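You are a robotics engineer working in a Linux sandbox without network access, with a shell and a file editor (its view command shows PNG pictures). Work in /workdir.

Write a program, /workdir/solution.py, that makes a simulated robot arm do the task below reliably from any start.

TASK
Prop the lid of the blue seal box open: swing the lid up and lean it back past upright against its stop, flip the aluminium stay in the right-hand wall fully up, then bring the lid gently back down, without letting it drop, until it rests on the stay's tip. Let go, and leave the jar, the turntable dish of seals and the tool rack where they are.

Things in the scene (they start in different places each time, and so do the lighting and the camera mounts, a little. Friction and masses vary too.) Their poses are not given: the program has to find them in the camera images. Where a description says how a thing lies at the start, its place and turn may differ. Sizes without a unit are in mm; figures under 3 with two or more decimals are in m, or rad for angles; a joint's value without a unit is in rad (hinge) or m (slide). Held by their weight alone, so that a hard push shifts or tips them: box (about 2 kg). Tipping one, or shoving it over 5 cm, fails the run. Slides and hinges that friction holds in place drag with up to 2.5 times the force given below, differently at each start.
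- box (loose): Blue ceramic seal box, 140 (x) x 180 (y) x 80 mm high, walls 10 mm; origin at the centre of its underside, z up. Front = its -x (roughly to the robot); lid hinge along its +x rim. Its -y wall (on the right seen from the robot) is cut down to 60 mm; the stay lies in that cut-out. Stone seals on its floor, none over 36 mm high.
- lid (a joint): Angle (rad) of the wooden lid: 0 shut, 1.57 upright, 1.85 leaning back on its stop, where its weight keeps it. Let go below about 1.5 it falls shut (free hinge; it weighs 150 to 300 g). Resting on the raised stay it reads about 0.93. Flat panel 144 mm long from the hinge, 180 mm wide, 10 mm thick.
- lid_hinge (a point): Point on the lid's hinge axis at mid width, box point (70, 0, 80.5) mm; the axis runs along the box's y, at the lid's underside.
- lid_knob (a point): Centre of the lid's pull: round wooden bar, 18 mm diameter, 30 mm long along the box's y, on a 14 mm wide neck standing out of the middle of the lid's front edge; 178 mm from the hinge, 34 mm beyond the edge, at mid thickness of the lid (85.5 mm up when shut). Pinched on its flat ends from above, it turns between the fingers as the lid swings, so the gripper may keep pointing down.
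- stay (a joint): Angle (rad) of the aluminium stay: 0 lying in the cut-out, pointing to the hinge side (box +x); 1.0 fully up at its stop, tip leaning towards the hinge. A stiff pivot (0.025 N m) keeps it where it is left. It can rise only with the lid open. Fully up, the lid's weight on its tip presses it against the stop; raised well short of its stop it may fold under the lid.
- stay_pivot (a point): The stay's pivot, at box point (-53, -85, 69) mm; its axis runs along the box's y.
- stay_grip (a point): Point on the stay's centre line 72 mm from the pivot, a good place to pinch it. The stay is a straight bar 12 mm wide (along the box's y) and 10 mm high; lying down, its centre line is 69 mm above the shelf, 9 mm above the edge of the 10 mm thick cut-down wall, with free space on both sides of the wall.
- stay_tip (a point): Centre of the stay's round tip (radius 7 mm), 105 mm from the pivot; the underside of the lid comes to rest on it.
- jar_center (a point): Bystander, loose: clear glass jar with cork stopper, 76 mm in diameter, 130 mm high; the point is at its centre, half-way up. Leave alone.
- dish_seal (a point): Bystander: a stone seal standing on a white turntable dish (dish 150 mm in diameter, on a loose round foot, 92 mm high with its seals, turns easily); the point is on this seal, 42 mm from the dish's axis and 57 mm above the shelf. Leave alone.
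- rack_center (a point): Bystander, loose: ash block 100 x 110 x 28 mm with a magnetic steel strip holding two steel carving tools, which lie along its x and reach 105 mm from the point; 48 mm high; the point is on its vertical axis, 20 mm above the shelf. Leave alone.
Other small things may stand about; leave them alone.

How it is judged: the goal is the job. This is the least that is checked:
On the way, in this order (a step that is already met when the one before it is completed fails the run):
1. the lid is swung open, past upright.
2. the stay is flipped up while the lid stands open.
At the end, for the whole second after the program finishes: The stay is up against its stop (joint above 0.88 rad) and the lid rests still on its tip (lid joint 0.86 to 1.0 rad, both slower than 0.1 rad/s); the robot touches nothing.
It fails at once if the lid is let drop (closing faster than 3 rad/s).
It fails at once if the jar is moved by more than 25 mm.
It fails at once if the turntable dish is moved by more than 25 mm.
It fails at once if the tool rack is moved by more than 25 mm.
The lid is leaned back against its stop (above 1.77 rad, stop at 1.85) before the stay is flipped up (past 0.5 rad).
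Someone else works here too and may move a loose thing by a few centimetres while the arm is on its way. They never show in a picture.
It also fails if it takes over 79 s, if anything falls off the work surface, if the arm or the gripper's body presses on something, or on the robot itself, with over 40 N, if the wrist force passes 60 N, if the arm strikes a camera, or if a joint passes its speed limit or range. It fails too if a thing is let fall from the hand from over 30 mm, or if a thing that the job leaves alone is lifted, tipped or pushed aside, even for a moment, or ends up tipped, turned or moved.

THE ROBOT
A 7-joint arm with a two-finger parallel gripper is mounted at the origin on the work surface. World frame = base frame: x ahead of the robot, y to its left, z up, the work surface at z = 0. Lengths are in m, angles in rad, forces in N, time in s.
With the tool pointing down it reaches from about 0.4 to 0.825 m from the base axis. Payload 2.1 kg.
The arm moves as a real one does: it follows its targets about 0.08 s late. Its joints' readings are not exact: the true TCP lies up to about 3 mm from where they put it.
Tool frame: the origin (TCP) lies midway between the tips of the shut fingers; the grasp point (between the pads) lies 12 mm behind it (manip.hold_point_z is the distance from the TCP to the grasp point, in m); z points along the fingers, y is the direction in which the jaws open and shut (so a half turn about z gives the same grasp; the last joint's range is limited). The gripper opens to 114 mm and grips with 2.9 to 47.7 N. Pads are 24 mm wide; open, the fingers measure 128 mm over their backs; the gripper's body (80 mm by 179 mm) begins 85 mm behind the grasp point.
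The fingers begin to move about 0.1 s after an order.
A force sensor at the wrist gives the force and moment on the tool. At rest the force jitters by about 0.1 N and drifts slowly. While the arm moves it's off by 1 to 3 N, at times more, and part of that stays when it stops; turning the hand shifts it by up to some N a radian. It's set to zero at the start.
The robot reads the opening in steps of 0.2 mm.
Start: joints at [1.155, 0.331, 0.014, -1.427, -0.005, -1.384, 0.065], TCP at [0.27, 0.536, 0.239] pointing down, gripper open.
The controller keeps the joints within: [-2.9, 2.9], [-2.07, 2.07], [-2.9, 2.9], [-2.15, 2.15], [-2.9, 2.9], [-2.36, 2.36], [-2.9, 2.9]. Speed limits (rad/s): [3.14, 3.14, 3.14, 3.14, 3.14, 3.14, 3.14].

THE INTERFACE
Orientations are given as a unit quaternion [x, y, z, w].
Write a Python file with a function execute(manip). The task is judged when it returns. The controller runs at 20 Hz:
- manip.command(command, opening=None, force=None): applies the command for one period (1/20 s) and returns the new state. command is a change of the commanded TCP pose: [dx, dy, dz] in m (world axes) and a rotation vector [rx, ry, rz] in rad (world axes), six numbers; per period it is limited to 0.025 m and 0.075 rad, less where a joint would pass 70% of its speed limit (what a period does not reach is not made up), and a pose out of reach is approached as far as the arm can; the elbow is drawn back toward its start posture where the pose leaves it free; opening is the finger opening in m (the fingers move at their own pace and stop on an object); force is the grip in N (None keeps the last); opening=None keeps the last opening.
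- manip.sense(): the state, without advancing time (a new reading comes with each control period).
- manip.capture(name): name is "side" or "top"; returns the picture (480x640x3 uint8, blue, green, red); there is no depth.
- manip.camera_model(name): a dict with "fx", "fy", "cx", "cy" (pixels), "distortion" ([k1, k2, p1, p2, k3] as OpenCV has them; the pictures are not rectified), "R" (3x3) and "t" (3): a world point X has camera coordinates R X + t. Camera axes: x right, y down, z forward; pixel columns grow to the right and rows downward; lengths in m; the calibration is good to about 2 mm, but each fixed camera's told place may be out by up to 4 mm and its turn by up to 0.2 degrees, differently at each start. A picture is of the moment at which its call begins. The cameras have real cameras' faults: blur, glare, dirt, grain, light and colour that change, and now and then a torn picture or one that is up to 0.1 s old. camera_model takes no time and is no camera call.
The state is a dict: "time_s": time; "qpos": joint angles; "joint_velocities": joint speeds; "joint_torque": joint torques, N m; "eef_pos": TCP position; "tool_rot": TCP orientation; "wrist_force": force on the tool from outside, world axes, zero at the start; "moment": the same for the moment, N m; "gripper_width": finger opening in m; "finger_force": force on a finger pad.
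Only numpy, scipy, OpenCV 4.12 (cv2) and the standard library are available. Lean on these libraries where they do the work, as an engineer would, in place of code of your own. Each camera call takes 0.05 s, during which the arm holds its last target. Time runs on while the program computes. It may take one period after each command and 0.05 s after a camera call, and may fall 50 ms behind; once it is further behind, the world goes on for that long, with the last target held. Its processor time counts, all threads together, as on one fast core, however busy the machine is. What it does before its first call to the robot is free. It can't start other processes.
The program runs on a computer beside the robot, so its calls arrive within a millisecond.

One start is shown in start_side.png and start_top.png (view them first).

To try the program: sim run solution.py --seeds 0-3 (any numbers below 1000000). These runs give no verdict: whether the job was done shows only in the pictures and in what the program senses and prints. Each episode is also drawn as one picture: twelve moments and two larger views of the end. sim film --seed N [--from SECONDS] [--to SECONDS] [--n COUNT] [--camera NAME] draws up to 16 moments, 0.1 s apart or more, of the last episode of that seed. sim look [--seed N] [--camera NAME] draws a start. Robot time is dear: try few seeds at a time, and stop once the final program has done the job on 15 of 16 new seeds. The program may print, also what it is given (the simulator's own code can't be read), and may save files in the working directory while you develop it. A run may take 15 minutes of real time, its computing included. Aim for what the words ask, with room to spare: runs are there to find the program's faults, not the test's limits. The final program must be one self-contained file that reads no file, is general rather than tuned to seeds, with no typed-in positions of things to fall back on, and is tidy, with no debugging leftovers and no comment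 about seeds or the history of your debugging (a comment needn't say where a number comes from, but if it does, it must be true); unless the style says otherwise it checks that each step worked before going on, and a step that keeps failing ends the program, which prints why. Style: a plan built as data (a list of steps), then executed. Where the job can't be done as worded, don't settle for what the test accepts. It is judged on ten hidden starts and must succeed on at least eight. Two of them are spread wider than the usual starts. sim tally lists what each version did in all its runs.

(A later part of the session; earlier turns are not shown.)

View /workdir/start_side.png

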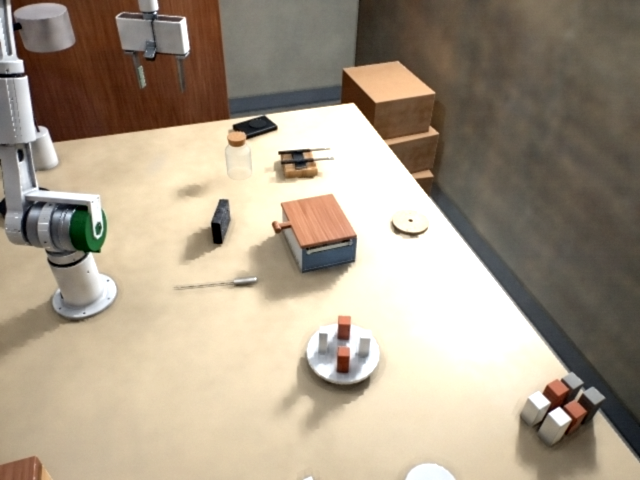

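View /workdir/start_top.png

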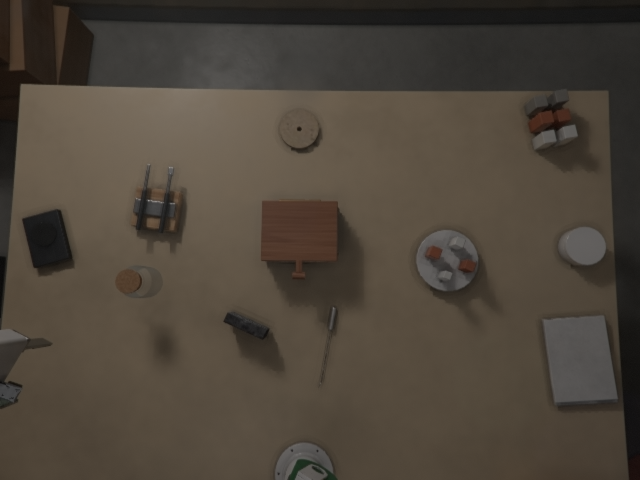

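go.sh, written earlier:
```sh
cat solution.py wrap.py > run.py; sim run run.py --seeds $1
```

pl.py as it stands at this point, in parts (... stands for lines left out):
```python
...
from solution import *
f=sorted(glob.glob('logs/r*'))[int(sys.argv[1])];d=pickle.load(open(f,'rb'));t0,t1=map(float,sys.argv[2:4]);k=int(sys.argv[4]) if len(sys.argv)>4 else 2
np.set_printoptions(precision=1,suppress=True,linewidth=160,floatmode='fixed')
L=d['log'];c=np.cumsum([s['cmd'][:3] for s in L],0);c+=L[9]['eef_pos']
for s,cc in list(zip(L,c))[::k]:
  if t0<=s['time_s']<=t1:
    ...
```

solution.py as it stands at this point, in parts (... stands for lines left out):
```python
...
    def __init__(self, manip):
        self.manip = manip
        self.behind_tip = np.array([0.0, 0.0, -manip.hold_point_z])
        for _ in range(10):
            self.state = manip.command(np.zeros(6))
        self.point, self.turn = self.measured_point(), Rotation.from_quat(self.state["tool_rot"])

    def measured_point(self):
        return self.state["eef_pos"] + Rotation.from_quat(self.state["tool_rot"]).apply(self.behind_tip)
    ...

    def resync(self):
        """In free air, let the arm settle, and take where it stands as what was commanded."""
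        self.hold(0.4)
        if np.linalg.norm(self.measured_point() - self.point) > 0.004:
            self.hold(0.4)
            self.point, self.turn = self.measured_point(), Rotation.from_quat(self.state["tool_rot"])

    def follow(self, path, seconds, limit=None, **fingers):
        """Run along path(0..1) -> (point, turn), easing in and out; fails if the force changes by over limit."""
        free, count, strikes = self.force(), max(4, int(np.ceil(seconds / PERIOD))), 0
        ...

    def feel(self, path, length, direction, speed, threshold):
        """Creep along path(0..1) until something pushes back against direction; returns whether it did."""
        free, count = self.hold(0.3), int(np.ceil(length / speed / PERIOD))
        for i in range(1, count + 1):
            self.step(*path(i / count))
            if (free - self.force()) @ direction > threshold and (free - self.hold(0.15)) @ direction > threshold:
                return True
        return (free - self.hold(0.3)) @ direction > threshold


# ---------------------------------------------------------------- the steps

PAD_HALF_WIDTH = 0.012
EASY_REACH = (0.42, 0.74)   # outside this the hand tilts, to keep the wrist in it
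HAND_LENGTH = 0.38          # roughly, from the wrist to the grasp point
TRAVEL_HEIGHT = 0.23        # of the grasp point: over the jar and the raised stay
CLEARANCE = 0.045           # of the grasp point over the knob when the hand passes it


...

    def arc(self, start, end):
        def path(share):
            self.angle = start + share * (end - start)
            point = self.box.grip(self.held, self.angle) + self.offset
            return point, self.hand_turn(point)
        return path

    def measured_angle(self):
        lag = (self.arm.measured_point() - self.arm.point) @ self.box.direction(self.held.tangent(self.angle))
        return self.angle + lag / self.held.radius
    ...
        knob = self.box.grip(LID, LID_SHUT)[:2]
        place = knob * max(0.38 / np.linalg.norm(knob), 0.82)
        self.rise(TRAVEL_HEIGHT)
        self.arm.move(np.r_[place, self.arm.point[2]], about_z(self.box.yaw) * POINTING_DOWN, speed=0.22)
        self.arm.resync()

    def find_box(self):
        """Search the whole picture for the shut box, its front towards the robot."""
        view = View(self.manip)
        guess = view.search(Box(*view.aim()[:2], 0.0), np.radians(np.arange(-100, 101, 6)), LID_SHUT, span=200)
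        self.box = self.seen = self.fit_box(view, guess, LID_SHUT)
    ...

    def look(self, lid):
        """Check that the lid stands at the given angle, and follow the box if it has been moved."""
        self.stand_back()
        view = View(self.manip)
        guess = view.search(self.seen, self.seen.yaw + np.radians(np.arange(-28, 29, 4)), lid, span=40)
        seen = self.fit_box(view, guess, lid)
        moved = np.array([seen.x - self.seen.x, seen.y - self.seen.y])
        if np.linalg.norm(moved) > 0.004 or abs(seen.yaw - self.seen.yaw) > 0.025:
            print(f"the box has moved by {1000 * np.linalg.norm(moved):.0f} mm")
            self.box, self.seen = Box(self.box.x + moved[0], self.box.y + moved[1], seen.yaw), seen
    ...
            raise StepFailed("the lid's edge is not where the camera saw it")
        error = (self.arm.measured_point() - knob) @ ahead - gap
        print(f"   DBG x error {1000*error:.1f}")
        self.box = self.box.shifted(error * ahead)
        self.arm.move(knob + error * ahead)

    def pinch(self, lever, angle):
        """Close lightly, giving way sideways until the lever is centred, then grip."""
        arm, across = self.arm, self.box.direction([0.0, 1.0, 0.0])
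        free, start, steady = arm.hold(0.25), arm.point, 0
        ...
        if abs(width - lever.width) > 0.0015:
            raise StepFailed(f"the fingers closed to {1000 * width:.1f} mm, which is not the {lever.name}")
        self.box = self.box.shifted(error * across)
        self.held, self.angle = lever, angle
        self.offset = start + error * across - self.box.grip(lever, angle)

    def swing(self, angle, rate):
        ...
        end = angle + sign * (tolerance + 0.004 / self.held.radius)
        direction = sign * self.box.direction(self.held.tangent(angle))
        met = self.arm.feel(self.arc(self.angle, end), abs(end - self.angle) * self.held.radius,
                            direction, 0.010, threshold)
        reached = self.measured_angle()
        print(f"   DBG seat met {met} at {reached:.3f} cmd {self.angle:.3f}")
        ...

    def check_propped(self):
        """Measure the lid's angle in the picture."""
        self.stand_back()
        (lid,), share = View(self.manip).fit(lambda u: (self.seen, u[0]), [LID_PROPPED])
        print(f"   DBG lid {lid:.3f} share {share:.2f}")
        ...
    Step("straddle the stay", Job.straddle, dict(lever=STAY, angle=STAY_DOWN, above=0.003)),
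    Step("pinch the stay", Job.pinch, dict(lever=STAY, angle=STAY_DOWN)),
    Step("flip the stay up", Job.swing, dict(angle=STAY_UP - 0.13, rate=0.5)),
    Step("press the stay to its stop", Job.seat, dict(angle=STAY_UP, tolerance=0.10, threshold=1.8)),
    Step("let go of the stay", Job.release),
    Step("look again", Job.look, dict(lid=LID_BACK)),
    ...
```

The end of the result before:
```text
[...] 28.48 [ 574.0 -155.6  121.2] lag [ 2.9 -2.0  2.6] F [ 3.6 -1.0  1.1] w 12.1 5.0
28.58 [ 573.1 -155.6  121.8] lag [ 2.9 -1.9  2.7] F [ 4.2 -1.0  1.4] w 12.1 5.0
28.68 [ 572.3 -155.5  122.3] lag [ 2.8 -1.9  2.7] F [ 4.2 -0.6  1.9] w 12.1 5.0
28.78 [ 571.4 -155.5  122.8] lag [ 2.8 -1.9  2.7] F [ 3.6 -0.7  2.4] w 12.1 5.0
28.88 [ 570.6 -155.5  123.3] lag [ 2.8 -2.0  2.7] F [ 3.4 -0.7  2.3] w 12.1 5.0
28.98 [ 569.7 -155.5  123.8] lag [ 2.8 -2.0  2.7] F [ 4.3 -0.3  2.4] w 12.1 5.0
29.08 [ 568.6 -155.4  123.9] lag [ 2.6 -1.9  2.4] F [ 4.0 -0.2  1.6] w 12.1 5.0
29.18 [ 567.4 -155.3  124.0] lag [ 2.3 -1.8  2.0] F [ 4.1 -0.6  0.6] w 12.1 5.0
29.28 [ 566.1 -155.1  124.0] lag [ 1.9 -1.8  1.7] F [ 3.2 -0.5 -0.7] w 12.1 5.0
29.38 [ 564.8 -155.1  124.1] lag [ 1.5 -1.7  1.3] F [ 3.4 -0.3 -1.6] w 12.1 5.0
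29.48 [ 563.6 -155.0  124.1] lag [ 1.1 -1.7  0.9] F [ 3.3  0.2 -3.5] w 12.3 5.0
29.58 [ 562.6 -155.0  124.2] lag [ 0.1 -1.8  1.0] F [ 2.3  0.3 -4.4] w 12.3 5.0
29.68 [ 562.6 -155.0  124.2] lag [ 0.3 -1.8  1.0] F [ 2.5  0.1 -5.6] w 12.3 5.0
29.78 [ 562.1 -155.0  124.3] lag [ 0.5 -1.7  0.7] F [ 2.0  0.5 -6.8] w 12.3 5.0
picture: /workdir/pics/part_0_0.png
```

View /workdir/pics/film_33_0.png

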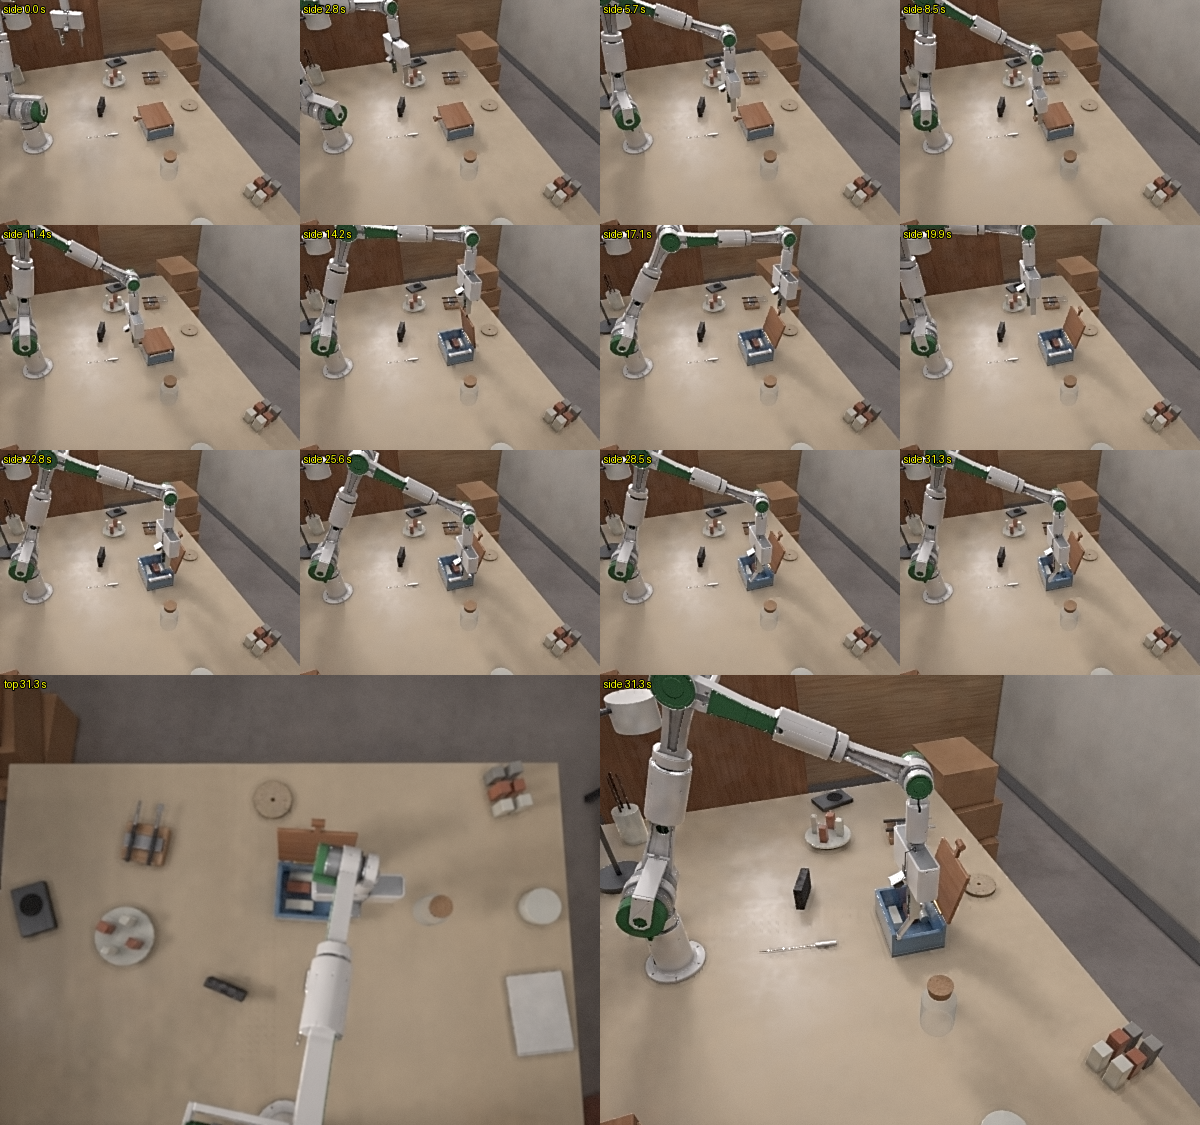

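```bash
cd /workdir; python3 - <<'E'
s=open('solution.py').read()
def rep(a,b):
    global s
    assert s.count(a)==1,a
    s=s.replace(a,b)
rep('''        for _ in range(10):
            self.state = manip.command(np.zeros(6))
        self.point, self.turn = self.measured_point(), Rotation.from_quat(self.state["tool_rot"])
''','''        self.state = manip.sense()
        self.point, self.turn = self.measured_point(), Rotation.from_quat(self.state["tool_rot"])
''')
rep('''        self.hold(0.4)
        if np.linalg.norm(self.measured_point() - self.point) > 0.004:
            self.hold(0.4)
            self.point, self.turn = self.measured_point(), Rotation.from_quat(self.state["tool_rot"])
''','''        self.hold(0.2)
        self.point, self.turn = self.measured_point(), Rotation.from_quat(self.state["tool_rot"])
''')
rep('''speed=0.22)
        self.arm.resync()
''','''speed=0.22)
        self.arm.hold(0.2)
        view = View(self.manip)
        self.arm.resync()
        return view
''')
rep('''        self.stand_back()
        view = View(self.manip)
''','''        view = self.stand_back()
''')
rep('''        self.stand_back()
        (lid,), share = View(self.manip).fit(''','''        (lid,), share = self.stand_back().fit(''')
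rep('''        free, count = self.hold(0.3), int(np.ceil(length / speed / PERIOD))
        for i in range(1, count + 1):
            self.step(*path(i / count))
            if (free - self.force()) @ direction > threshold and (free - self.hold(0.15)) @ direction > threshold:
                return True
        return (free - self.hold(0.3)) @ direction > threshold
''','''        free, count = self.hold(0.3), int(np.ceil(length / speed / PERIOD))
        for i in range(1, count + 1):
            self.step(*path(i / count))
            if (free - self.force()) @ direction > threshold:
                self.step(self.point, self.turn)
                if (free - self.force()) @ direction > threshold:
                    return True
        return False
''')
rep('''            self.angle = start + share * (end - start)
''','''            self.angle = start + share * (end - start)
            tangent = self.box.direction(self.held.tangent(self.angle))
            push = self.arm.force() - self.unloaded
            push -= (push @ tangent) * tangent
            self.offset += GIVE * PERIOD * (push - np.clip(push, -0.5, 0.5))
''')
rep('''CLEARANCE = 0.045 ''','''GIVE = 0.0012               # m/s that the hand yields per N across an arc
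CLEARANCE = 0.045 ''')
rep('''        self.held, self.angle = lever, angle
''','''        self.held, self.angle, self.unloaded = lever, angle, free
''')
rep('''        self.box = self.box.shifted(error * ahead)
        self.arm.move(knob + error * ahead)
''','''        self.box = self.box.shifted(error * ahead)
        self.arm.step(self.arm.point - 0.003 * ahead, self.arm.turn)
        self.arm.move(knob + error * ahead)
        self.arm.hold(0.2)
''')
rep('> 0.004 or abs(seen.yaw - self.seen.yaw) > 0.025','> 0.007 or abs(seen.yaw - self.seen.yaw) > 0.035')
rep('tolerance=0.10, threshold=1.8','tolerance=0.10, threshold=1.5')
rep('direction, 0.010, threshold','direction, 0.008, threshold')
open('solution.py','w').write(s)
E
sed -i "s/c+=L\[9\]\['eef_pos'\]/c+=np.array([.27,.536,.2385])/" pl.py; bash go.sh 0-1; python3 pl.py -2 8 50 3
```

```text
seed 0: ran (46.96 s, 0.36 s of it while the program computed)
  peaks (forces smoothed over 0.04 s; joint_speed as a share of its limit): {'wrist_N': 6.9, 'joint_speed': 0.27}
  printed:
      0.0 s  find the box
       DBG fit [ 0.5934 -0.07   -0.035 ] share 0.96
      0.5 s  look at the shut box
       DBG fit [ 0.5934 -0.0701 -0.0353] share 0.97
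      3.9 s  straddle the knob
      6.5 s  touch the lid's edge
       DBG x error -2.1
      9.1 s  pinch the knob
       DBG width 30.0 y error -1.4 steady 4
     10.2 s  swing the lid up
     14.5 s  lean the lid on its stop
       DBG seat met True at 1.862 cmd 1.876
     17.2 s  let go of the open lid
     18.3 s  look at the open box
       DBG fit [ 0.5914 -0.0686 -0.0365] share 0.80
     20.6 s  straddle the stay
     23.9 s  pinch the stay
       DBG width 12.1 y error -0.2 steady 4
     24.9 s  flip the stay up
     26.6 s  press the stay to its stop
       DBG seat met True at 1.074 cmd 1.079
     29.1 s  let go of the stay
     30.5 s  look again
       DBG fit [ 0.5905 -0.0683 -0.0468] share 0.85
     32.4 s  straddle the raised knob
     35.9 s  pinch the raised knob
       DBG width 30.0 y error -0.3 steady 4
     37.0 s  bring the lid down
     39.4 s  rest the lid on the stay
       DBG seat met True at 0.910 cmd 0.901
     42.6 s  let go of the propped lid
     43.7 s  check the result
       DBG lid 0.916 share 0.47
seed 1: ran (46.88 s, 0.28 s of it while the program computed)
  peaks (forces smoothed over 0.04 s; joint_speed as a share of its limit): {'wrist_N': 4.75, 'joint_speed': 0.24}
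  printed:
      0.0 s  find the box
       DBG fit [0.5452 0.2155 0.9266] share 0.96
      0.5 s  look at the shut box
       DBG fit [0.5452 0.2155 0.9262] share 0.92
      3.2 s  straddle the knob
      5.8 s  touch the lid's edge
       DBG x error 0.4
      8.5 s  pinch the knob
       DBG width 30.2 y error -1.6 steady 4
      9.6 s  swing the lid up
     13.9 s  lean the lid on its stop
       DBG seat met True at 1.872 cmd 1.876
     16.6 s  let go of the open lid
     17.7 s  look at the open box
       DBG fit [0.5395 0.2176 0.9148] share 0.66
     19.9 s  straddle the stay
     23.3 s  pinch the stay
       DBG width 12.1 y error -2.9 steady 4
     24.7 s  flip the stay up
     26.4 s  press the stay to its stop
       DBG seat met True at 1.061 cmd 1.068
     28.8 s  let go of the stay
     30.2 s  look again
       DBG fit [0.5379 0.2171 0.9047] share 0.64
    the box has moved by 7 mm
     32.1 s  straddle the raised knob
     35.5 s  pinch the raised knob
       DBG width 30.0 y error -3.2 steady 4
     37.0 s  bring the lid down
     39.4 s  rest the lid on the stay
       DBG seat met True at 0.910 cmd 0.901
     42.6 s  let go of the propped lid
     43.7 s  check the result
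       DBG lid 0.944 share 0.66
seed 0 drawn, picture: /workdir/pics/film_35_0.png
seed 1 drawn, picture: /workdir/pics/film_35_1.png
2 run
8.13 [489.2 142.2  73.8] lag [ 9.8  0.5 -0.2] F [ 0.4 -0.1  0.0] w 64.1 0.0
8.28 [481.7 132.1  74.1] lag [2.9 0.5 0.1] F [-0.2  1.1  0.7] w 64.1 0.0
8.43 [480.5 128.6  74.2] lag [-0.6 -0.6  0.2] F [0.1 0.1 0.1] w 64.1 0.0
8.58 [482.2 128.9  74.2] lag [ 0.6 -1.8  0.2] F [ 0.2  0.2 -0.2] w 64.1 0.0
8.73 [481.4 128.9  74.1] lag [ 0.1 -1.2  0.1] F [ 0.0 -0.1 -0.2] w 64.1 0.0
8.88 [481.0 129.1  74.1] lag [ 0.1 -0.6  0.1] F [-0.1  0.1  0.1] w 61.2 0.0
9.03 [481.7 128.4  74.2] lag [-0.1 -1.8  0.2] F [ 0.5 -2.3 -1.6] w 42.8 1.0
9.18 [480.8 127.3  74.1] lag [-1.5  0.2  0.1] F [-0.5 -0.9  0.1] w 30.4 4.0
9.33 [480.8 127.3  74.0] lag [-1.5  0.9  0.0] F [-0.2 -0.5  0.9] w 30.4 4.0
9.48 [480.9 127.3  74.1] lag [-1.5  1.2  0.1] F [-0.6  0.1 -0.4] w 30.2 12.0
9.63 [480.8 127.3  74.1] lag [-1.5  1.2  0.1] F [-0.6  0.2 -0.2] w 30.2 12.0
9.78 [480.9 127.3  74.2] lag [-1.5 -0.1 -0.8] F [-1.0 -0.2 -0.0] w 30.2 12.0
9.93 [480.8 127.3  74.7] lag [-1.5 -0.0 -3.2] F [-1.0 -0.8 -0.7] w 30.2 12.0
10.08 [480.9 127.5  78.9] lag [-1.5  0.1 -3.8] F [-0.1 -2.3 -1.7] w 30.2 12.0
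10.23 [481.3 127.9  85.4] lag [-1.6  0.3 -3.9] F [-1.1 -1.6 -0.3] w 30.4 12.0
10.38 [482.0 128.7  93.3] lag [-1.5  0.5 -4.3] F [-1.2 -1.4 -1.3] w 30.4 12.0
10.53 [483.0 130.1 102.6] lag [-1.5  0.6 -4.8] F [-1.8 -0.7 -1.8] w 30.4 12.0
10.68 [484.7 132.1 113.4] lag [-1.6  0.6 -5.3] F [-2.7 -0.4 -0.8] w 30.4 12.0
10.83 [487.0 135.0 125.3] lag [-1.9  0.4 -5.8] F [-0.5  2.6 -0.7] w 30.2 12.0
10.98 [490.2 138.9 138.2] lag [-2.4  0.1 -6.0] F [-0.6  0.2 -0.6] w 30.2 12.0
11.13 [494.3 143.9 151.6] lag [-2.9 -0.3 -6.1] F [ 0.3  0.7 -2.1] w 30.2 12.0
11.28 [499.4 150.1 165.5] lag [-3.6 -0.7 -5.8] F [ 1.3  0.5 -1.7] w 30.2 12.0
11.43 [506.2 158.4 180.4] lag [-3.3 -1.2 -4.1] F [-0.8 -0.2 -3.0] w 30.2 12.0
11.58 [513.0 166.9 192.9] lag [-4.4 -1.5 -4.0] F [ 0.7 -0.6 -2.9] w 30.2 12.0
11.73 [520.3 175.8 203.9] lag [-6.3 -1.8 -4.2] F [-0.0 -3.1 -2.6] w 30.2 12.0
11.88 [528.4 185.6 214.1] lag [-8.0 -2.0 -4.0] F [-0.0 -0.5 -0.9] w 30.2 12.0
12.03 [537.4 196.6 223.4] lag [-9.0 -2.3 -3.3] F [ 0.1 -2.4 -1.8] w 30.2 12.0
12.18 [546.5 207.8 231.1] lag [-10.1  -2.7  -2.4] F [-0.2 -1.1 -1.0] w 30.2 12.0
12.33 [555.3 218.5 236.9] lag [-11.9  -3.2  -1.7] F [-0.6 -3.0 -2.3] w 30.2 12.0
12.48 [565.6 231.1 242.0] lag [-10.8  -3.6  -0.3] F [-1.6  0.0  1.2] w 30.2 12.0
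12.63 [575.6 244.3 245.4] lag [-8.6 -3.4  0.6] F [-1.5 -2.3  3.0] w 30.2 12.0
12.78 [583.6 257.4 247.2] lag [-6.6 -1.7  0.7] F [-1.8 -2.1  3.6] w 30.0 12.0
12.93 [591.2 268.5 247.8] lag [-5.4 -0.7  0.7] F [ 0.2 -2.9  4.1] w 30.0 12.0
13.08 [597.9 277.7 247.6] lag [-4.5 -0.2  0.5] F [ 0.1 -1.1  2.7] w 30.0 12.0
13.23 [603.9 285.9 246.8] lag [-3.4  0.0  0.2] F [ 0.5 -2.9  2.6] w 30.0 12.0
13.38 [609.1 292.8 245.8] lag [-2.0  0.3 -0.0] F [ 0.0 -1.1  1.2] w 30.0 12.0
13.53 [612.5 297.3 244.8] lag [-1.7  0.4 -0.1] F [-0.3 -1.1  1.1] w 30.0 12.0
13.68 [614.8 300.4 244.1] lag [-1.4  0.5 -0.2] F [-0.4 -1.9  0.8] w 30.0 12.0
13.83 [616.0 301.9 243.7] lag [-1.1  0.7 -0.3] F [-0.1 -1.7  0.3] w 30.0 12.0
13.98 [616.1 302.1 243.6] lag [-1.0  0.7 -0.3] F [-0.3 -1.2  0.3] w 30.0 12.0
14.13 [616.3 302.3 243.6] lag [-0.7  0.7 -0.3] F [-0.5 -1.0 -0.1] w 30.0 12.0
14.28 [616.6 302.7 243.5] lag [-1.0  0.8 -0.2] F [-0.8 -0.8 -0.2] w 30.0 12.0
14.43 [617.5 303.9 243.1] lag [-0.7  0.8 -0.3] F [-0.7 -0.8 -0.8] w 30.0 12.0
14.58 [618.3 305.0 242.9] lag [-0.4  0.9 -0.2] F [-0.6 -0.6 -1.1] w 30.0 12.0
14.73 [619.2 306.1 242.5] lag [-0.1  0.9 -0.1] F [-0.9 -0.8 -1.0] w 30.0 12.0
14.88 [620.0 307.3 242.2] lag [0.2 1.0 0.0] F [-0.8 -1.1 -0.5] w 30.0 12.0
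15.03 [620.6 308.3 241.9] lag [0.3 1.2 0.1] F [-1.1 -1.3 -1.0] w 30.0 12.0
15.18 [621.3 309.2 241.6] lag [0.3 1.3 0.2] F [-0.9 -0.8 -1.1] w 30.0 12.0
15.33 [622.0 310.1 241.3] lag [0.3 1.3 0.3] F [-0.7 -0.7 -0.6] w 30.0 12.0
15.48 [622.5 310.8 241.1] lag [0.0 1.3 0.4] F [-0.7  0.3  0.4] w 30.0 12.0
15.63 [623.2 311.7 240.7] lag [0.0 1.3 0.4] F [-0.8  0.5  0.4] w 30.0 12.0
15.78 [623.9 312.7 240.4] lag [0.1 1.3 0.4] F [-0.4  0.5  0.2] w 30.0 12.0
15.93 [624.7 313.6 240.0] lag [0.2 1.3 0.4] F [-0.3  0.7  1.2] w 30.0 12.0
16.08 [625.4 314.5 239.7] lag [0.2 1.2 0.4] F [-0.8  0.9  1.0] w 30.0 12.0
16.23 [626.1 315.4 239.3] lag [0.1 1.1 0.3] F [-0.1  1.6  1.3] w 30.0 12.0
16.38 [626.2 315.5 239.2] lag [-0.5  1.0  0.4] F [-1.7  2.3  2.8] w 30.0 12.0
16.53 [626.3 315.5 239.2] lag [-0.0  0.6 -0.0] F [-1.8  2.5  2.6] w 30.0 12.0
16.68 [626.3 315.5 239.2] lag [ 0.0  0.4 -0.1] F [-1.9  2.5  2.7] w 30.0 12.0
16.83 [630.3 315.8 239.1] lag [ 2.6 -2.5 -0.3] F [ 0.5  0.1 -1.2] w 44.5 0.0
16.98 [629.7 314.4 239.2] lag [ 1.2 -2.9 -0.2] F [-0.3  0.1  0.4] w 61.8 0.0
17.13 [629.8 314.4 239.2] lag [ 1.3 -3.0 -1.0] F [ 0.4  0.4 -0.0] w 63.9 0.0
17.28 [627.3 313.5 242.0] lag [-1.0 -1.6 -8.6] F [-0.4 -0.6 -0.9] w 64.1 0.0
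17.43 [626.9 314.9 257.3] lag [ -0.1  -0.4 -10.5] F [-0.5  0.2 -0.7] w 64.1 0.0
17.58 [626.8 315.8 275.4] lag [ 0.6  0.2 -6.0] F [ 0.2  0.4 -0.0] w 64.1 0.0
17.73 [626.6 315.9 284.1] lag [ 1.3  0.3 -0.3] F [0.9 0.1 0.3] w 64.1 0.0
17.88 [623.1 313.2 285.7] lag [ 8.0 -0.6  1.3] F [ 1.7 -0.8  0.9] w 64.1 0.0
18.03 [609.0 302.4 285.5] lag [14.0 -0.4  1.1] F [ 1.5  0.4 -0.1] w 64.1 0.0
18.18 [587.3 282.8 285.9] lag [18.7 -1.3  1.5] F [ 1.2 -0.2  0.8] w 64.1 0.0
18.33 [559.1 256.9 286.4] lag [21.7 -2.2  2.0] F [ 2.4 -1.8 -0.2] w 64.1 0.0
18.48 [526.8 227.2 286.8] lag [23.1 -2.7  2.4] F [-0.7  1.1  1.3] w 64.1 0.0
18.63 [493.0 196.2 287.1] lag [22.6 -3.0  2.7] F [-0.6 -0.1 -0.4] w 64.1 0.0
18.78 [460.6 166.5 287.3] lag [20.1 -2.8  3.0] F [0.1 2.8 1.8] w 64.1 0.0
18.93 [430.6 140.3 287.3] lag [14.4 -0.9  3.0] F [-0.2 -0.8  0.5] w 64.1 0.0
19.08 [410.3 117.7 287.4] lag [ 7.4 -2.6  3.1] F [-0.8 -0.8 -0.6] w 64.1 0.0
19.23 [397.9 107.1 286.3] lag [ 2.4 -1.3  2.0] F [-0.3 -1.1  0.1] w 64.1 0.0
19.38 [394.8 104.8 285.2] lag [-0.6 -0.3  0.8] F [ 0.2 -0.3 -0.1] w 64.1 0.0
19.78 [396.8 105.4 284.7] lag [ 1.1 -1.5  0.3] F [-0.2 -0.1  0.1] w 64.1 0.0
19.93 [396.2 105.5 284.7] lag [ 0.8 -0.9  0.3] F [-0.2  0.0 -0.1] w 64.1 0.0
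20.08 [395.8 105.4 283.2] lag [-4.3  2.7  2.1] F [-0.3  1.0  0.4] w 61.2 0.0
20.23 [405.7 109.6 275.3] lag [-9.0  7.2  3.9] F [1.6 1.2 0.8] w 42.8 0.0
20.38 [427.9 116.3 262.9] lag [-12.0   9.0   6.6] F [-0.7 -1.2  0.6] w 38.3 0.0
20.53 [457.1 126.0 245.5] lag [-14.2  10.9   8.2] F [0.9 0.5 1.3] w 38.1 0.0
20.68 [492.4 140.1 225.0] lag [-12.0  12.8   8.7] F [-1.2  0.5  1.2] w 38.1 0.0
20.83 [528.7 151.9 203.5] lag [-11.2  12.5   8.3] F [-1.1 -0.8  1.2] w 38.1 0.0
20.98 [562.4 163.1 183.1] lag [-9.5 11.7  6.8] F [-0.4 -0.7 -0.8] w 38.1 0.0
21.13 [591.0 172.7 165.7] lag [-6.5 10.0  4.5] F [ 0.9  1.1 -1.0] w 38.1 0.0
21.28 [611.7 178.9 153.2] lag [-3.0  7.1  1.7] F [ 0.9 -0.7 -1.5] w 38.1 0.0
21.43 [622.9 180.7 147.7] lag [ 0.2  2.5 -0.5] F [ 0.6 -0.6  0.0] w 38.1 0.0
21.58 [625.2 178.7 147.9] lag [ 0.1 -0.4 -0.3] F [-0.3  0.0  0.2] w 38.1 0.0
21.73 [625.3 178.4 147.9] lag [-0.2 -0.8  1.8] F [-0.4 -0.0  0.5] w 38.1 0.0
21.88 [626.9 179.3 145.5] lag [ 1.6 -1.5  5.6] F [-0.7  0.2  0.5] w 38.1 0.0
22.03 [625.9 179.2 136.1] lag [ 0.9 -0.8  6.0] F [ 0.1  0.1 -0.3] w 38.1 0.0
22.18 [625.3 179.0 124.0] lag [ 0.3 -0.3  6.2] F [ 0.4  0.2 -0.4] w 38.1 0.0
22.33 [625.0 178.9 110.6] lag [ 0.1 -0.2  6.4] F [-0.1 -0.1  0.9] w 38.1 0.0
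22.48 [624.9 178.9  96.7] lag [-0.0 -0.1  6.1] F [-0.9 -0.5  0.6] w 38.1 0.0
22.63 [624.8 178.8  83.7] lag [-0.1 -0.1  5.3] F [-1.0 -0.2  0.7] w 38.1 0.0
22.78 [624.8 178.8  72.7] lag [-0.2 -0.1  4.1] F [0.3 0.2 0.5] w 38.1 0.0
22.93 [624.8 178.8  64.8] lag [-0.2 -0.1  2.4] F [ 0.6 -0.0  0.7] w 38.1 0.0
23.08 [624.8 178.7  60.8] lag [-0.2 -0.1  0.6] F [ 0.5  0.3 -0.3] w 38.1 0.0
23.23 [624.9 178.8  60.3] lag [-0.1 -0.2  0.1] F [ 0.1 -0.1  0.2] w 38.1 0.0
23.38 [625.0 178.8  60.2] lag [-0.0 -0.2  0.0] F [ 0.2 -0.0  0.3] w 38.1 0.0
23.53 [624.8 178.7  60.0] lag [-0.2 -0.1 -0.2] F [0.1 0.0 0.1] w 38.1 0.0
23.68 [624.7 178.8  59.9] lag [-0.2 -0.1 -0.3] F [0.2 0.1 0.1] w 35.2 0.0
23.83 [626.2 177.7  60.0] lag [-0.2 -1.9 -0.3] F [ 1.2 -2.1 -1.3] w 16.8 1.3
23.98 [627.3 175.9  60.2] lag [-0.9 -1.5 -0.1] F [ 3.0 -2.8 -0.6] w 12.1 4.0
24.13 [627.1 175.9  60.1] lag [-1.1  1.0 -0.1] F [ 1.1 -1.7  0.2] w 12.1 4.0
24.28 [627.2 175.8  59.8] lag [-1.1  2.3 -0.4] F [ 0.0 -0.5  1.2] w 12.1 4.0
24.43 [627.2 175.8  59.8] lag [-1.1  2.3 -0.4] F [-0.1  0.5  1.0] w 12.1 4.0
24.58 [627.2 175.8  59.8] lag [-1.1  2.2 -0.4] F [0.0 0.5 0.6] w 12.1 5.0
24.73 [627.2 175.8  59.8] lag [-1.1 -0.9 -0.5] F [-0.4  1.0  0.8] w 12.1 5.0
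24.88 [627.2 175.8  59.8] lag [-0.9 -1.1 -2.4] F [-1.5  1.3  0.6] w 12.1 5.0
25.03 [627.2 175.8  61.8] lag [-0.5 -1.2 -4.4] F [-0.3  0.1 -2.3] w 12.1 5.0
25.18 [627.0 175.6  67.0] lag [-0.1 -1.2 -5.0] F [ 0.0 -0.4 -2.0] w 12.1 5.0
25.33 [626.3 174.7  74.5] lag [ 0.3 -1.1 -4.5] F [-0.3 -1.1 -1.9] w 12.1 5.0
25.48 [625.0 173.0  82.9] lag [ 0.9 -1.0 -3.8] F [-0.9 -1.8 -2.4] w 12.1 5.0
25.63 [623.1 170.6  90.8] lag [ 1.6 -0.7 -3.4] F [-1.0 -2.2 -2.4] w 12.1 5.0
25.78 [620.9 168.0  98.6] lag [ 2.8 -0.2 -2.4] F [-1.3 -0.8 -3.4] w 12.1 5.0
25.93 [618.6 165.2 105.5] lag [ 3.9  0.1 -1.0] F [-0.7 -1.2 -2.4] w 12.1 5.0
26.08 [616.5 162.3 110.1] lag [ 4.5  0.3 -0.5] F [ 1.1 -2.4 -1.8] w 12.1 5.0
26.23 [614.4 159.5 113.5] lag [4.0 0.5 0.2] F [ 1.4 -1.8 -1.1] w 12.1 5.0
26.38 [613.1 157.7 115.4] lag [3.1 0.6 0.8] F [ 1.9 -0.9 -0.1] w 12.1 5.0
26.53 [612.6 157.2 115.7] lag [2.5 0.8 1.1] F [ 1.7 -1.7  0.7] w 12.1 5.0
26.68 [612.4 157.0 115.7] lag [2.2 0.8 1.1] F [ 2.9 -1.0  2.2] w 12.1 5.0
26.83 [612.0 156.6 115.7] lag [2.0 0.9 0.2] F [ 3.3 -0.0  2.3] w 12.1 5.0
26.98 [610.8 155.2 115.9] lag [ 0.8  1.0 -0.7] F [3.5 0.3 1.4] w 12.1 5.0
27.13 [610.1 154.1 116.9] lag [ 0.3  0.9 -0.8] F [2.8 0.4 1.4] w 12.1 5.0
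27.28 [609.3 153.2 117.7] lag [-0.1  0.7 -1.0] F [2.4 1.2 0.7] w 12.1 5.0
27.43 [608.7 152.3 118.5] lag [-0.4  0.6 -1.0] F [2.2 1.5 0.1] w 12.1 5.0
27.58 [608.1 151.5 119.2] lag [-0.5  0.5 -1.0] F [ 1.7  1.7 -0.2] w 12.1 5.0
27.73 [607.6 150.8 119.9] lag [-0.5  0.4 -1.0] F [ 1.1  1.5 -1.1] w 12.1 5.0
27.88 [606.9 150.0 120.6] lag [-0.4  0.2 -1.0] F [ 0.8  1.4 -1.4] w 12.1 5.0
28.03 [606.3 149.2 121.4] lag [-0.4  0.1 -0.8] F [ 1.0  1.2 -1.6] w 12.1 5.0
28.18 [605.5 148.1 122.3] lag [-0.6  0.0 -0.4] F [ 0.6  1.4 -1.7] w 12.1 5.0
28.33 [604.9 147.3 122.9] lag [-0.5 -0.0 -0.3] F [ 0.6  0.6 -2.1] w 12.1 5.0
28.48 [604.9 147.3 123.0] lag [ 0.6 -0.1 -0.6] F [ 0.9  1.0 -3.0] w 12.1 5.0
28.63 [604.7 147.1 123.0] lag [ 0.6 -0.2 -0.5] F [ 1.5  0.3 -4.5] w 12.1 5.0
28.78 [604.7 147.0 123.0] lag [ 0.3 -0.2  0.2] F [ 1.9  0.3 -4.2] w 12.1 5.0
28.93 [604.5 145.7 123.7] lag [-0.8 -0.9  0.8] F [-0.1  0.6  0.3] w 15.0 0.0
29.08 [605.5 142.6 124.0] lag [-2.7 -3.6  1.1] F [-0.0 -0.3 -0.2] w 33.1 0.0
29.23 [605.3 143.2 124.0] lag [-2.3 -3.0  1.1] F [ 0.1  0.3 -0.2] w 37.9 0.0
29.38 [604.8 144.0 124.0] lag [-1.9 -2.2 -1.7] F [0.4 0.3 0.1] w 38.1 0.0
29.53 [601.9 144.1 130.1] lag [-3.6  0.3 -9.8] F [-0.2 -0.3 -1.2] w 38.1 0.0
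29.68 [603.5 145.8 150.5] lag [ -1.4  -0.1 -11.7] F [ 0.7 -0.3 -1.4] w 38.1 0.0
29.83 [603.7 147.2 175.4] lag [ -0.1   0.6 -11.5] F [ 0.1 -0.1  0.4] w 38.1 0.0
29.98 [603.7 148.3 198.6] lag [ 0.8  1.3 -8.5] F [ 1.0 -0.3 -0.3] w 38.1 0.0
30.13 [603.9 148.7 214.1] lag [ 1.2  1.4 -3.4] F [ 0.7  0.1 -0.2] w 38.1 0.0
30.28 [603.7 147.5 218.5] lag [ 2.4 -1.2  0.2] F [ 0.1  0.2 -0.4] w 38.1 0.0
30.43 [595.8 143.8 219.4] lag [ 6.6 -7.5  1.1] F [ 1.2 -1.5  0.1] w 38.1 0.0
30.58 [574.0 138.7 219.3] lag [  9.7 -11.1   1.1] F [ 0.8 -1.5  0.8] w 38.1 0.0
30.73 [542.9 132.3 219.6] lag [ 12.3 -13.3   1.4] F [0.0 1.3 0.1] w 38.1 0.0
30.88 [506.4 125.0 220.0] lag [ 13.2 -13.9   1.8] F [-0.1  0.9  0.9] w 38.1 0.0
31.03 [469.3 117.5 220.3] lag [ 12.3 -12.9   2.1] F [ 0.0  0.6 -1.0] w 38.1 0.0
31.18 [435.2 111.0 220.4] lag [ 9.3 -9.5  2.2] F [ 0.9  0.4 -0.1] w 38.1 0.0
31.33 [409.3 106.4 220.5] lag [ 5.0 -4.7  2.3] F [-0.4  1.0  0.3] w 38.1 0.0
31.48 [397.3 102.5 219.7] lag [-0.2 -2.1  1.5] F [0.4 0.8 0.2] w 38.1 0.0
31.63 [396.2 101.0 218.9] lag [-2.0 -2.2  0.7] F [ 0.4 -0.1 -0.4] w 38.1 0.0
32.03 [396.5 103.8 218.8] lag [ 0.4 -0.6  0.6] F [-0.1  0.0 -0.0] w 38.1 0.0
32.18 [395.9 104.0 218.7] lag [ 0.2 -0.1 -0.2] F [-0.0  0.1 -0.1] w 38.1 0.0
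32.33 [393.1 102.9 220.6] lag [-2.3  1.5 -8.3] F [-0.2  0.2 -0.5] w 38.1 0.0
32.48 [394.8 103.4 236.3] lag [ -1.0   0.5 -11.0] F [-0.5  1.2 -0.9] w 38.1 0.0
32.63 [395.6 103.6 257.2] lag [-0.3 -0.0 -9.7] F [ 0.2  0.3 -0.7] w 38.1 0.0
32.78 [395.9 103.7 274.8] lag [-0.1 -0.2 -5.6] F [0.4 0.5 1.4] w 38.1 0.0
32.93 [395.9 103.9 282.7] lag [-0.7 -0.0 -0.5] F [-0.0  0.3  0.8] w 38.1 0.0
33.08 [397.5 105.4 284.2] lag [-9.8  1.6  1.1] F [-2.0  0.3  0.0] w 46.4 0.0
33.23 [412.6 118.5 284.0] lag [-14.4   1.5   0.9] F [-1.3 -0.6  2.0] w 62.2 0.0
33.38 [435.0 139.7 283.8] lag [-18.4   2.4   0.7] F [-1.4  1.0 -1.7] w 63.9 0.0
33.53 [464.0 166.9 283.7] lag [-20.9   2.8   0.6] F [-1.2  3.0  0.0] w 64.1 0.0
33.68 [495.9 199.9 283.6] lag [-20.6   5.0   0.4] F [2.4 1.4 1.9] w 64.1 0.0
33.83 [530.3 235.3 283.4] lag [-16.1   6.6   0.2] F [ 0.4 -1.5  0.1] w 64.1 0.0
33.98 [561.5 264.4 283.1] lag [-13.9   6.1  -0.0] F [-0.9 -1.0 -0.9] w 64.1 0.0
34.13 [587.5 289.4 282.8] lag [-9.5  5.8 -0.3] F [-0.3 -0.3 -0.5] w 64.1 0.0
34.28 [606.2 307.2 282.5] lag [-4.0  5.2 -0.6] F [-0.9  0.5  0.2] w 64.1 0.0
34.43 [615.5 315.8 282.4] lag [ 1.6  4.2 -0.8] F [ 0.3 -0.2 -0.6] w 64.1 0.0
34.58 [617.1 315.3 283.1] lag [ 2.1  2.6 -0.1] F [-0.2  0.1  0.5] w 64.1 0.0
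34.73 [617.9 313.9 283.2] lag [1.6 1.1 4.3] F [-0.6  0.1  0.3] w 64.1 0.0
34.88 [619.2 312.5 275.4] lag [ 1.3 -0.7  7.8] F [-1.0 -1.4 -1.0] w 64.1 0.0
35.03 [618.8 311.4 260.9] lag [ 0.1 -1.1  7.2] F [-1.3 -1.3 -0.2] w 64.1 0.0
35.18 [618.4 311.1 247.2] lag [-0.3 -1.0  4.8] F [-0.8 -0.5 -0.8] w 64.1 0.0
35.33 [618.0 311.5 239.2] lag [-0.3 -0.4  1.1] F [ 0.0 -0.3 -0.3] w 64.1 0.0
35.48 [618.0 311.8 238.2] lag [-0.1 -0.2  0.0] F [-0.1 -0.0  0.3] w 64.1 0.0
35.63 [617.9 311.9 238.2] lag [-0.1 -0.1  0.1] F [-0.2 -0.1 -0.0] w 64.1 0.0
35.78 [617.9 311.9 238.2] lag [-0.1 -0.1  0.1] F [-0.3  0.0  0.3] w 64.1 0.0
35.93 [617.8 311.8 238.2] lag [-0.1 -0.1  0.1] F [-0.1  0.1  0.2] w 61.2 0.0
36.08 [617.7 311.9 238.3] lag [-0.2 -0.2  0.1] F [-0.2  0.1  0.2] w 42.8 0.0
36.23 [619.9 308.2 238.5] lag [-1.7 -2.8  0.4] F [ 0.2 -0.9  2.3] w 30.0 4.0
36.38 [620.0 309.3 238.2] lag [-0.8 -1.0  0.0] F [ 0.6 -2.3  3.1] w 30.0 4.0
36.53 [620.2 309.7 238.0] lag [-0.3  1.0 -0.2] F [ 0.6 -1.0  2.6] w 30.0 4.0
36.68 [620.2 309.7 237.9] lag [-0.3  1.6 -0.2] F [-0.4 -0.5  3.1] w 30.2 4.0
36.83 [620.2 309.7 237.9] lag [-0.3  2.0 -0.3] F [-0.5 -0.2  2.7] w 30.0 12.0
36.98 [620.2 309.7 237.9] lag [-0.3  1.9 -0.2] F [-0.4 -0.1  2.7] w 30.0 12.0
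37.13 [620.2 309.7 237.9] lag [ 1.0 -0.1 -1.0] F [-0.4 -0.2  2.5] w 30.0 12.0
37.28 [620.1 309.5 238.0] lag [ 4.8 -0.1 -2.4] F [ 1.1 -0.7  1.8] w 30.0 12.0
37.43 [616.0 304.2 239.9] lag [ 4.7 -0.2 -2.3] F [ 1.8 -0.8  1.5] w 30.0 12.0
37.58 [610.5 296.9 242.2] lag [ 4.5 -0.2 -2.1] F [ 1.8 -1.1 -0.6] w 30.0 12.0
37.73 [604.0 288.3 244.2] lag [ 4.8 -0.3 -1.8] F [ 1.6 -1.2 -2.7] w 30.0 12.0
37.88 [596.7 278.7 245.7] lag [ 5.4 -0.4 -1.0] F [ 0.8 -2.6 -2.2] w 30.0 12.0
38.03 [588.7 268.1 246.4] lag [ 6.0 -0.5 -0.0] F [ 0.5 -1.2 -2.4] w 30.0 12.0
38.18 [580.2 256.9 246.1] lag [ 6.4 -0.6  1.1] F [ 1.8 -2.5 -2.8] w 30.0 12.0
38.33 [571.7 245.6 244.7] lag [ 6.4 -0.4  2.1] F [ 0.7 -2.5  0.5] w 30.0 12.0
38.48 [563.3 234.6 242.1] lag [ 6.0 -0.5  2.7] F [ 1.3 -2.1  0.9] w 30.0 12.0
38.63 [555.4 224.1 238.6] lag [ 5.1 -0.4  3.0] F [ 1.0 -1.4  1.2] w 30.0 12.0
38.78 [548.4 214.9 234.5] lag [ 4.0 -0.6  2.8] F [-0.8 -1.3  3.5] w 30.0 12.0
38.93 [542.7 207.2 230.4] lag [ 2.9 -0.7  2.2] F [-0.4 -0.2  2.5] w 30.0 12.0
39.08 [538.2 201.3 226.8] lag [ 1.7 -0.8  1.4] F [-0.7 -0.4  2.3] w 30.0 12.0
39.23 [535.3 197.5 224.3] lag [ 0.7 -0.8  0.7] F [-0.4 -0.4  2.3] w 30.0 12.0
39.38 [534.1 195.9 223.1] lag [-0.0 -0.7  0.0] F [-0.4 -0.9  1.6] w 30.0 12.0
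39.53 [533.9 195.7 223.0] lag [-0.3 -0.7 -0.1] F [-0.5 -1.5  1.7] w 30.0 12.0
39.68 [533.9 195.7 223.0] lag [-0.3 -0.7 -0.1] F [-0.3 -1.5  1.5] w 30.0 12.0
39.83 [533.6 195.3 222.7] lag [ 0.4 -0.6  0.2] F [ 0.1 -1.5  0.7] w 30.0 12.0
39.98 [532.9 194.4 222.1] lag [ 0.3 -0.4  0.1] F [-0.1 -2.1  0.4] w 30.0 12.0
40.13 [532.4 193.7 221.5] lag [ 0.3 -0.1  0.2] F [ 0.3 -1.7  0.4] w 30.0 12.0
40.28 [531.8 192.9 221.0] lag [0.4 0.0 0.3] F [ 0.5 -1.7  0.7] w 30.0 12.0
40.43 [531.2 192.2 220.4] lag [0.5 0.2 0.3] F [ 0.1 -1.7  0.8] w 30.0 12.0
40.58 [530.6 191.4 219.8] lag [0.5 0.3 0.4] F [-0.1 -1.8  0.7] w 30.0 12.0
40.73 [530.1 190.6 219.3] lag [0.6 0.5 0.4] F [-0.3 -1.6  0.9] w 30.0 12.0
40.88 [529.5 189.8 218.6] lag [0.7 0.6 0.4] F [-0.3 -0.8  1.8] w 30.0 12.0
41.03 [528.8 189.0 217.9] lag [0.7 0.7 0.2] F [ 0.1 -1.3  1.4] w 30.0 12.0
41.18 [528.2 188.2 217.3] lag [0.8 0.7 0.2] F [-0.1 -1.4  1.2] w 30.0 12.0
41.33 [527.6 187.4 216.6] lag [0.9 0.9 0.2] F [-0.1 -1.1  1.6] w 30.0 12.0
41.48 [527.0 186.6 216.0] lag [1.0 0.9 0.1] F [-0.5 -1.1  1.4] w 30.0 12.0
41.63 [526.4 185.8 215.3] lag [1.0 1.0 0.1] F [-0.0 -0.9  0.0] w 30.0 12.0
41.78 [525.8 184.9 214.6] lag [0.8 0.9 0.0] F [ 0.3 -0.3  0.6] w 30.0 12.0
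41.93 [525.2 184.1 213.9] lag [0.8 0.9 0.1] F [ 0.6 -0.1  0.4] w 30.0 12.0
42.08 [524.7 183.4 213.3] lag [1.0 0.9 0.2] F [ 0.2 -0.3  0.2] w 30.0 12.0
42.23 [524.4 183.1 213.0] lag [1.5 0.9 0.6] F [ 0.9 -0.8  1.1] w 30.0 12.0
42.38 [524.3 182.9 212.9] lag [2.0 0.8 0.9] F [ 2.4 -0.0  2.2] w 30.0 12.0
42.53 [524.3 182.9 212.8] lag [0.9 0.8 0.1] F [2.9 0.2 2.0] w 30.0 12.0
42.68 [524.2 182.8 212.8] lag [0.6 0.9 0.0] F [ 4.3 -0.1  1.2] w 30.0 12.0
42.83 [523.6 176.7 212.8] lag [-4.5 -2.4 -0.0] F [ 0.9 -1.3  0.4] w 44.5 0.0
42.98 [522.0 176.2 212.8] lag [-5.9 -1.4 -0.1] F [-0.4 -0.4  0.1] w 61.8 0.0
43.13 [523.3 176.8 212.6] lag [-4.6 -2.2 -1.0] F [-0.4  0.4 -0.1] w 63.9 0.0
43.28 [524.4 177.5 216.7] lag [-3.5 -2.6 -7.4] F [-0.2  0.2 -0.2] w 64.1 0.0
43.43 [525.0 178.4 231.3] lag [-2.4 -2.5 -9.9] F [-1.2  0.2  0.1] w 64.1 0.0
43.58 [525.1 180.4 248.8] lag [-0.7 -1.2 -6.0] F [-0.5  0.8  1.4] w 64.1 0.0
43.73 [524.8 181.4 257.5] lag [ 0.6 -0.8 -0.4] F [-0.0 -0.0  0.7] w 64.1 0.0
43.88 [520.9 179.7 259.4] lag [ 7.5 -3.0  1.6] F [ 0.1 -0.6  0.6] w 64.1 0.0
44.03 [504.5 170.9 258.8] lag [11.9 -4.2  1.0] F [1.2 0.5 0.4] w 64.1 0.0
44.18 [480.6 156.8 259.2] lag [14.5 -5.4  1.3] F [-0.2 -1.1  0.3] w 64.1 0.0
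44.33 [452.5 140.8 259.4] lag [14.9 -5.4  1.6] F [ 0.4  0.6 -0.3] w 64.1 0.0
44.48 [425.4 125.1 259.7] lag [12.5 -4.5  1.9] F [-0.4  0.3 -0.4] w 64.1 0.0
44.63 [402.9 110.5 259.7] lag [ 5.3 -3.1  1.9] F [1.2 0.2 0.9] w 64.1 0.0
44.78 [392.3 103.8 259.0] lag [ 0.0 -1.5  1.2] F [-0.0 -0.5 -0.3] w 64.1 0.0
44.93 [391.0 104.2 258.3] lag [-0.5 -0.3  0.5] F [-0.0 -0.1 -0.2] w 64.1 0.0
45.33 [391.8 104.5 258.2] lag [ 0.3 -0.7  0.4] F [-0.0  0.2  0.1] w 64.1 0.0
```

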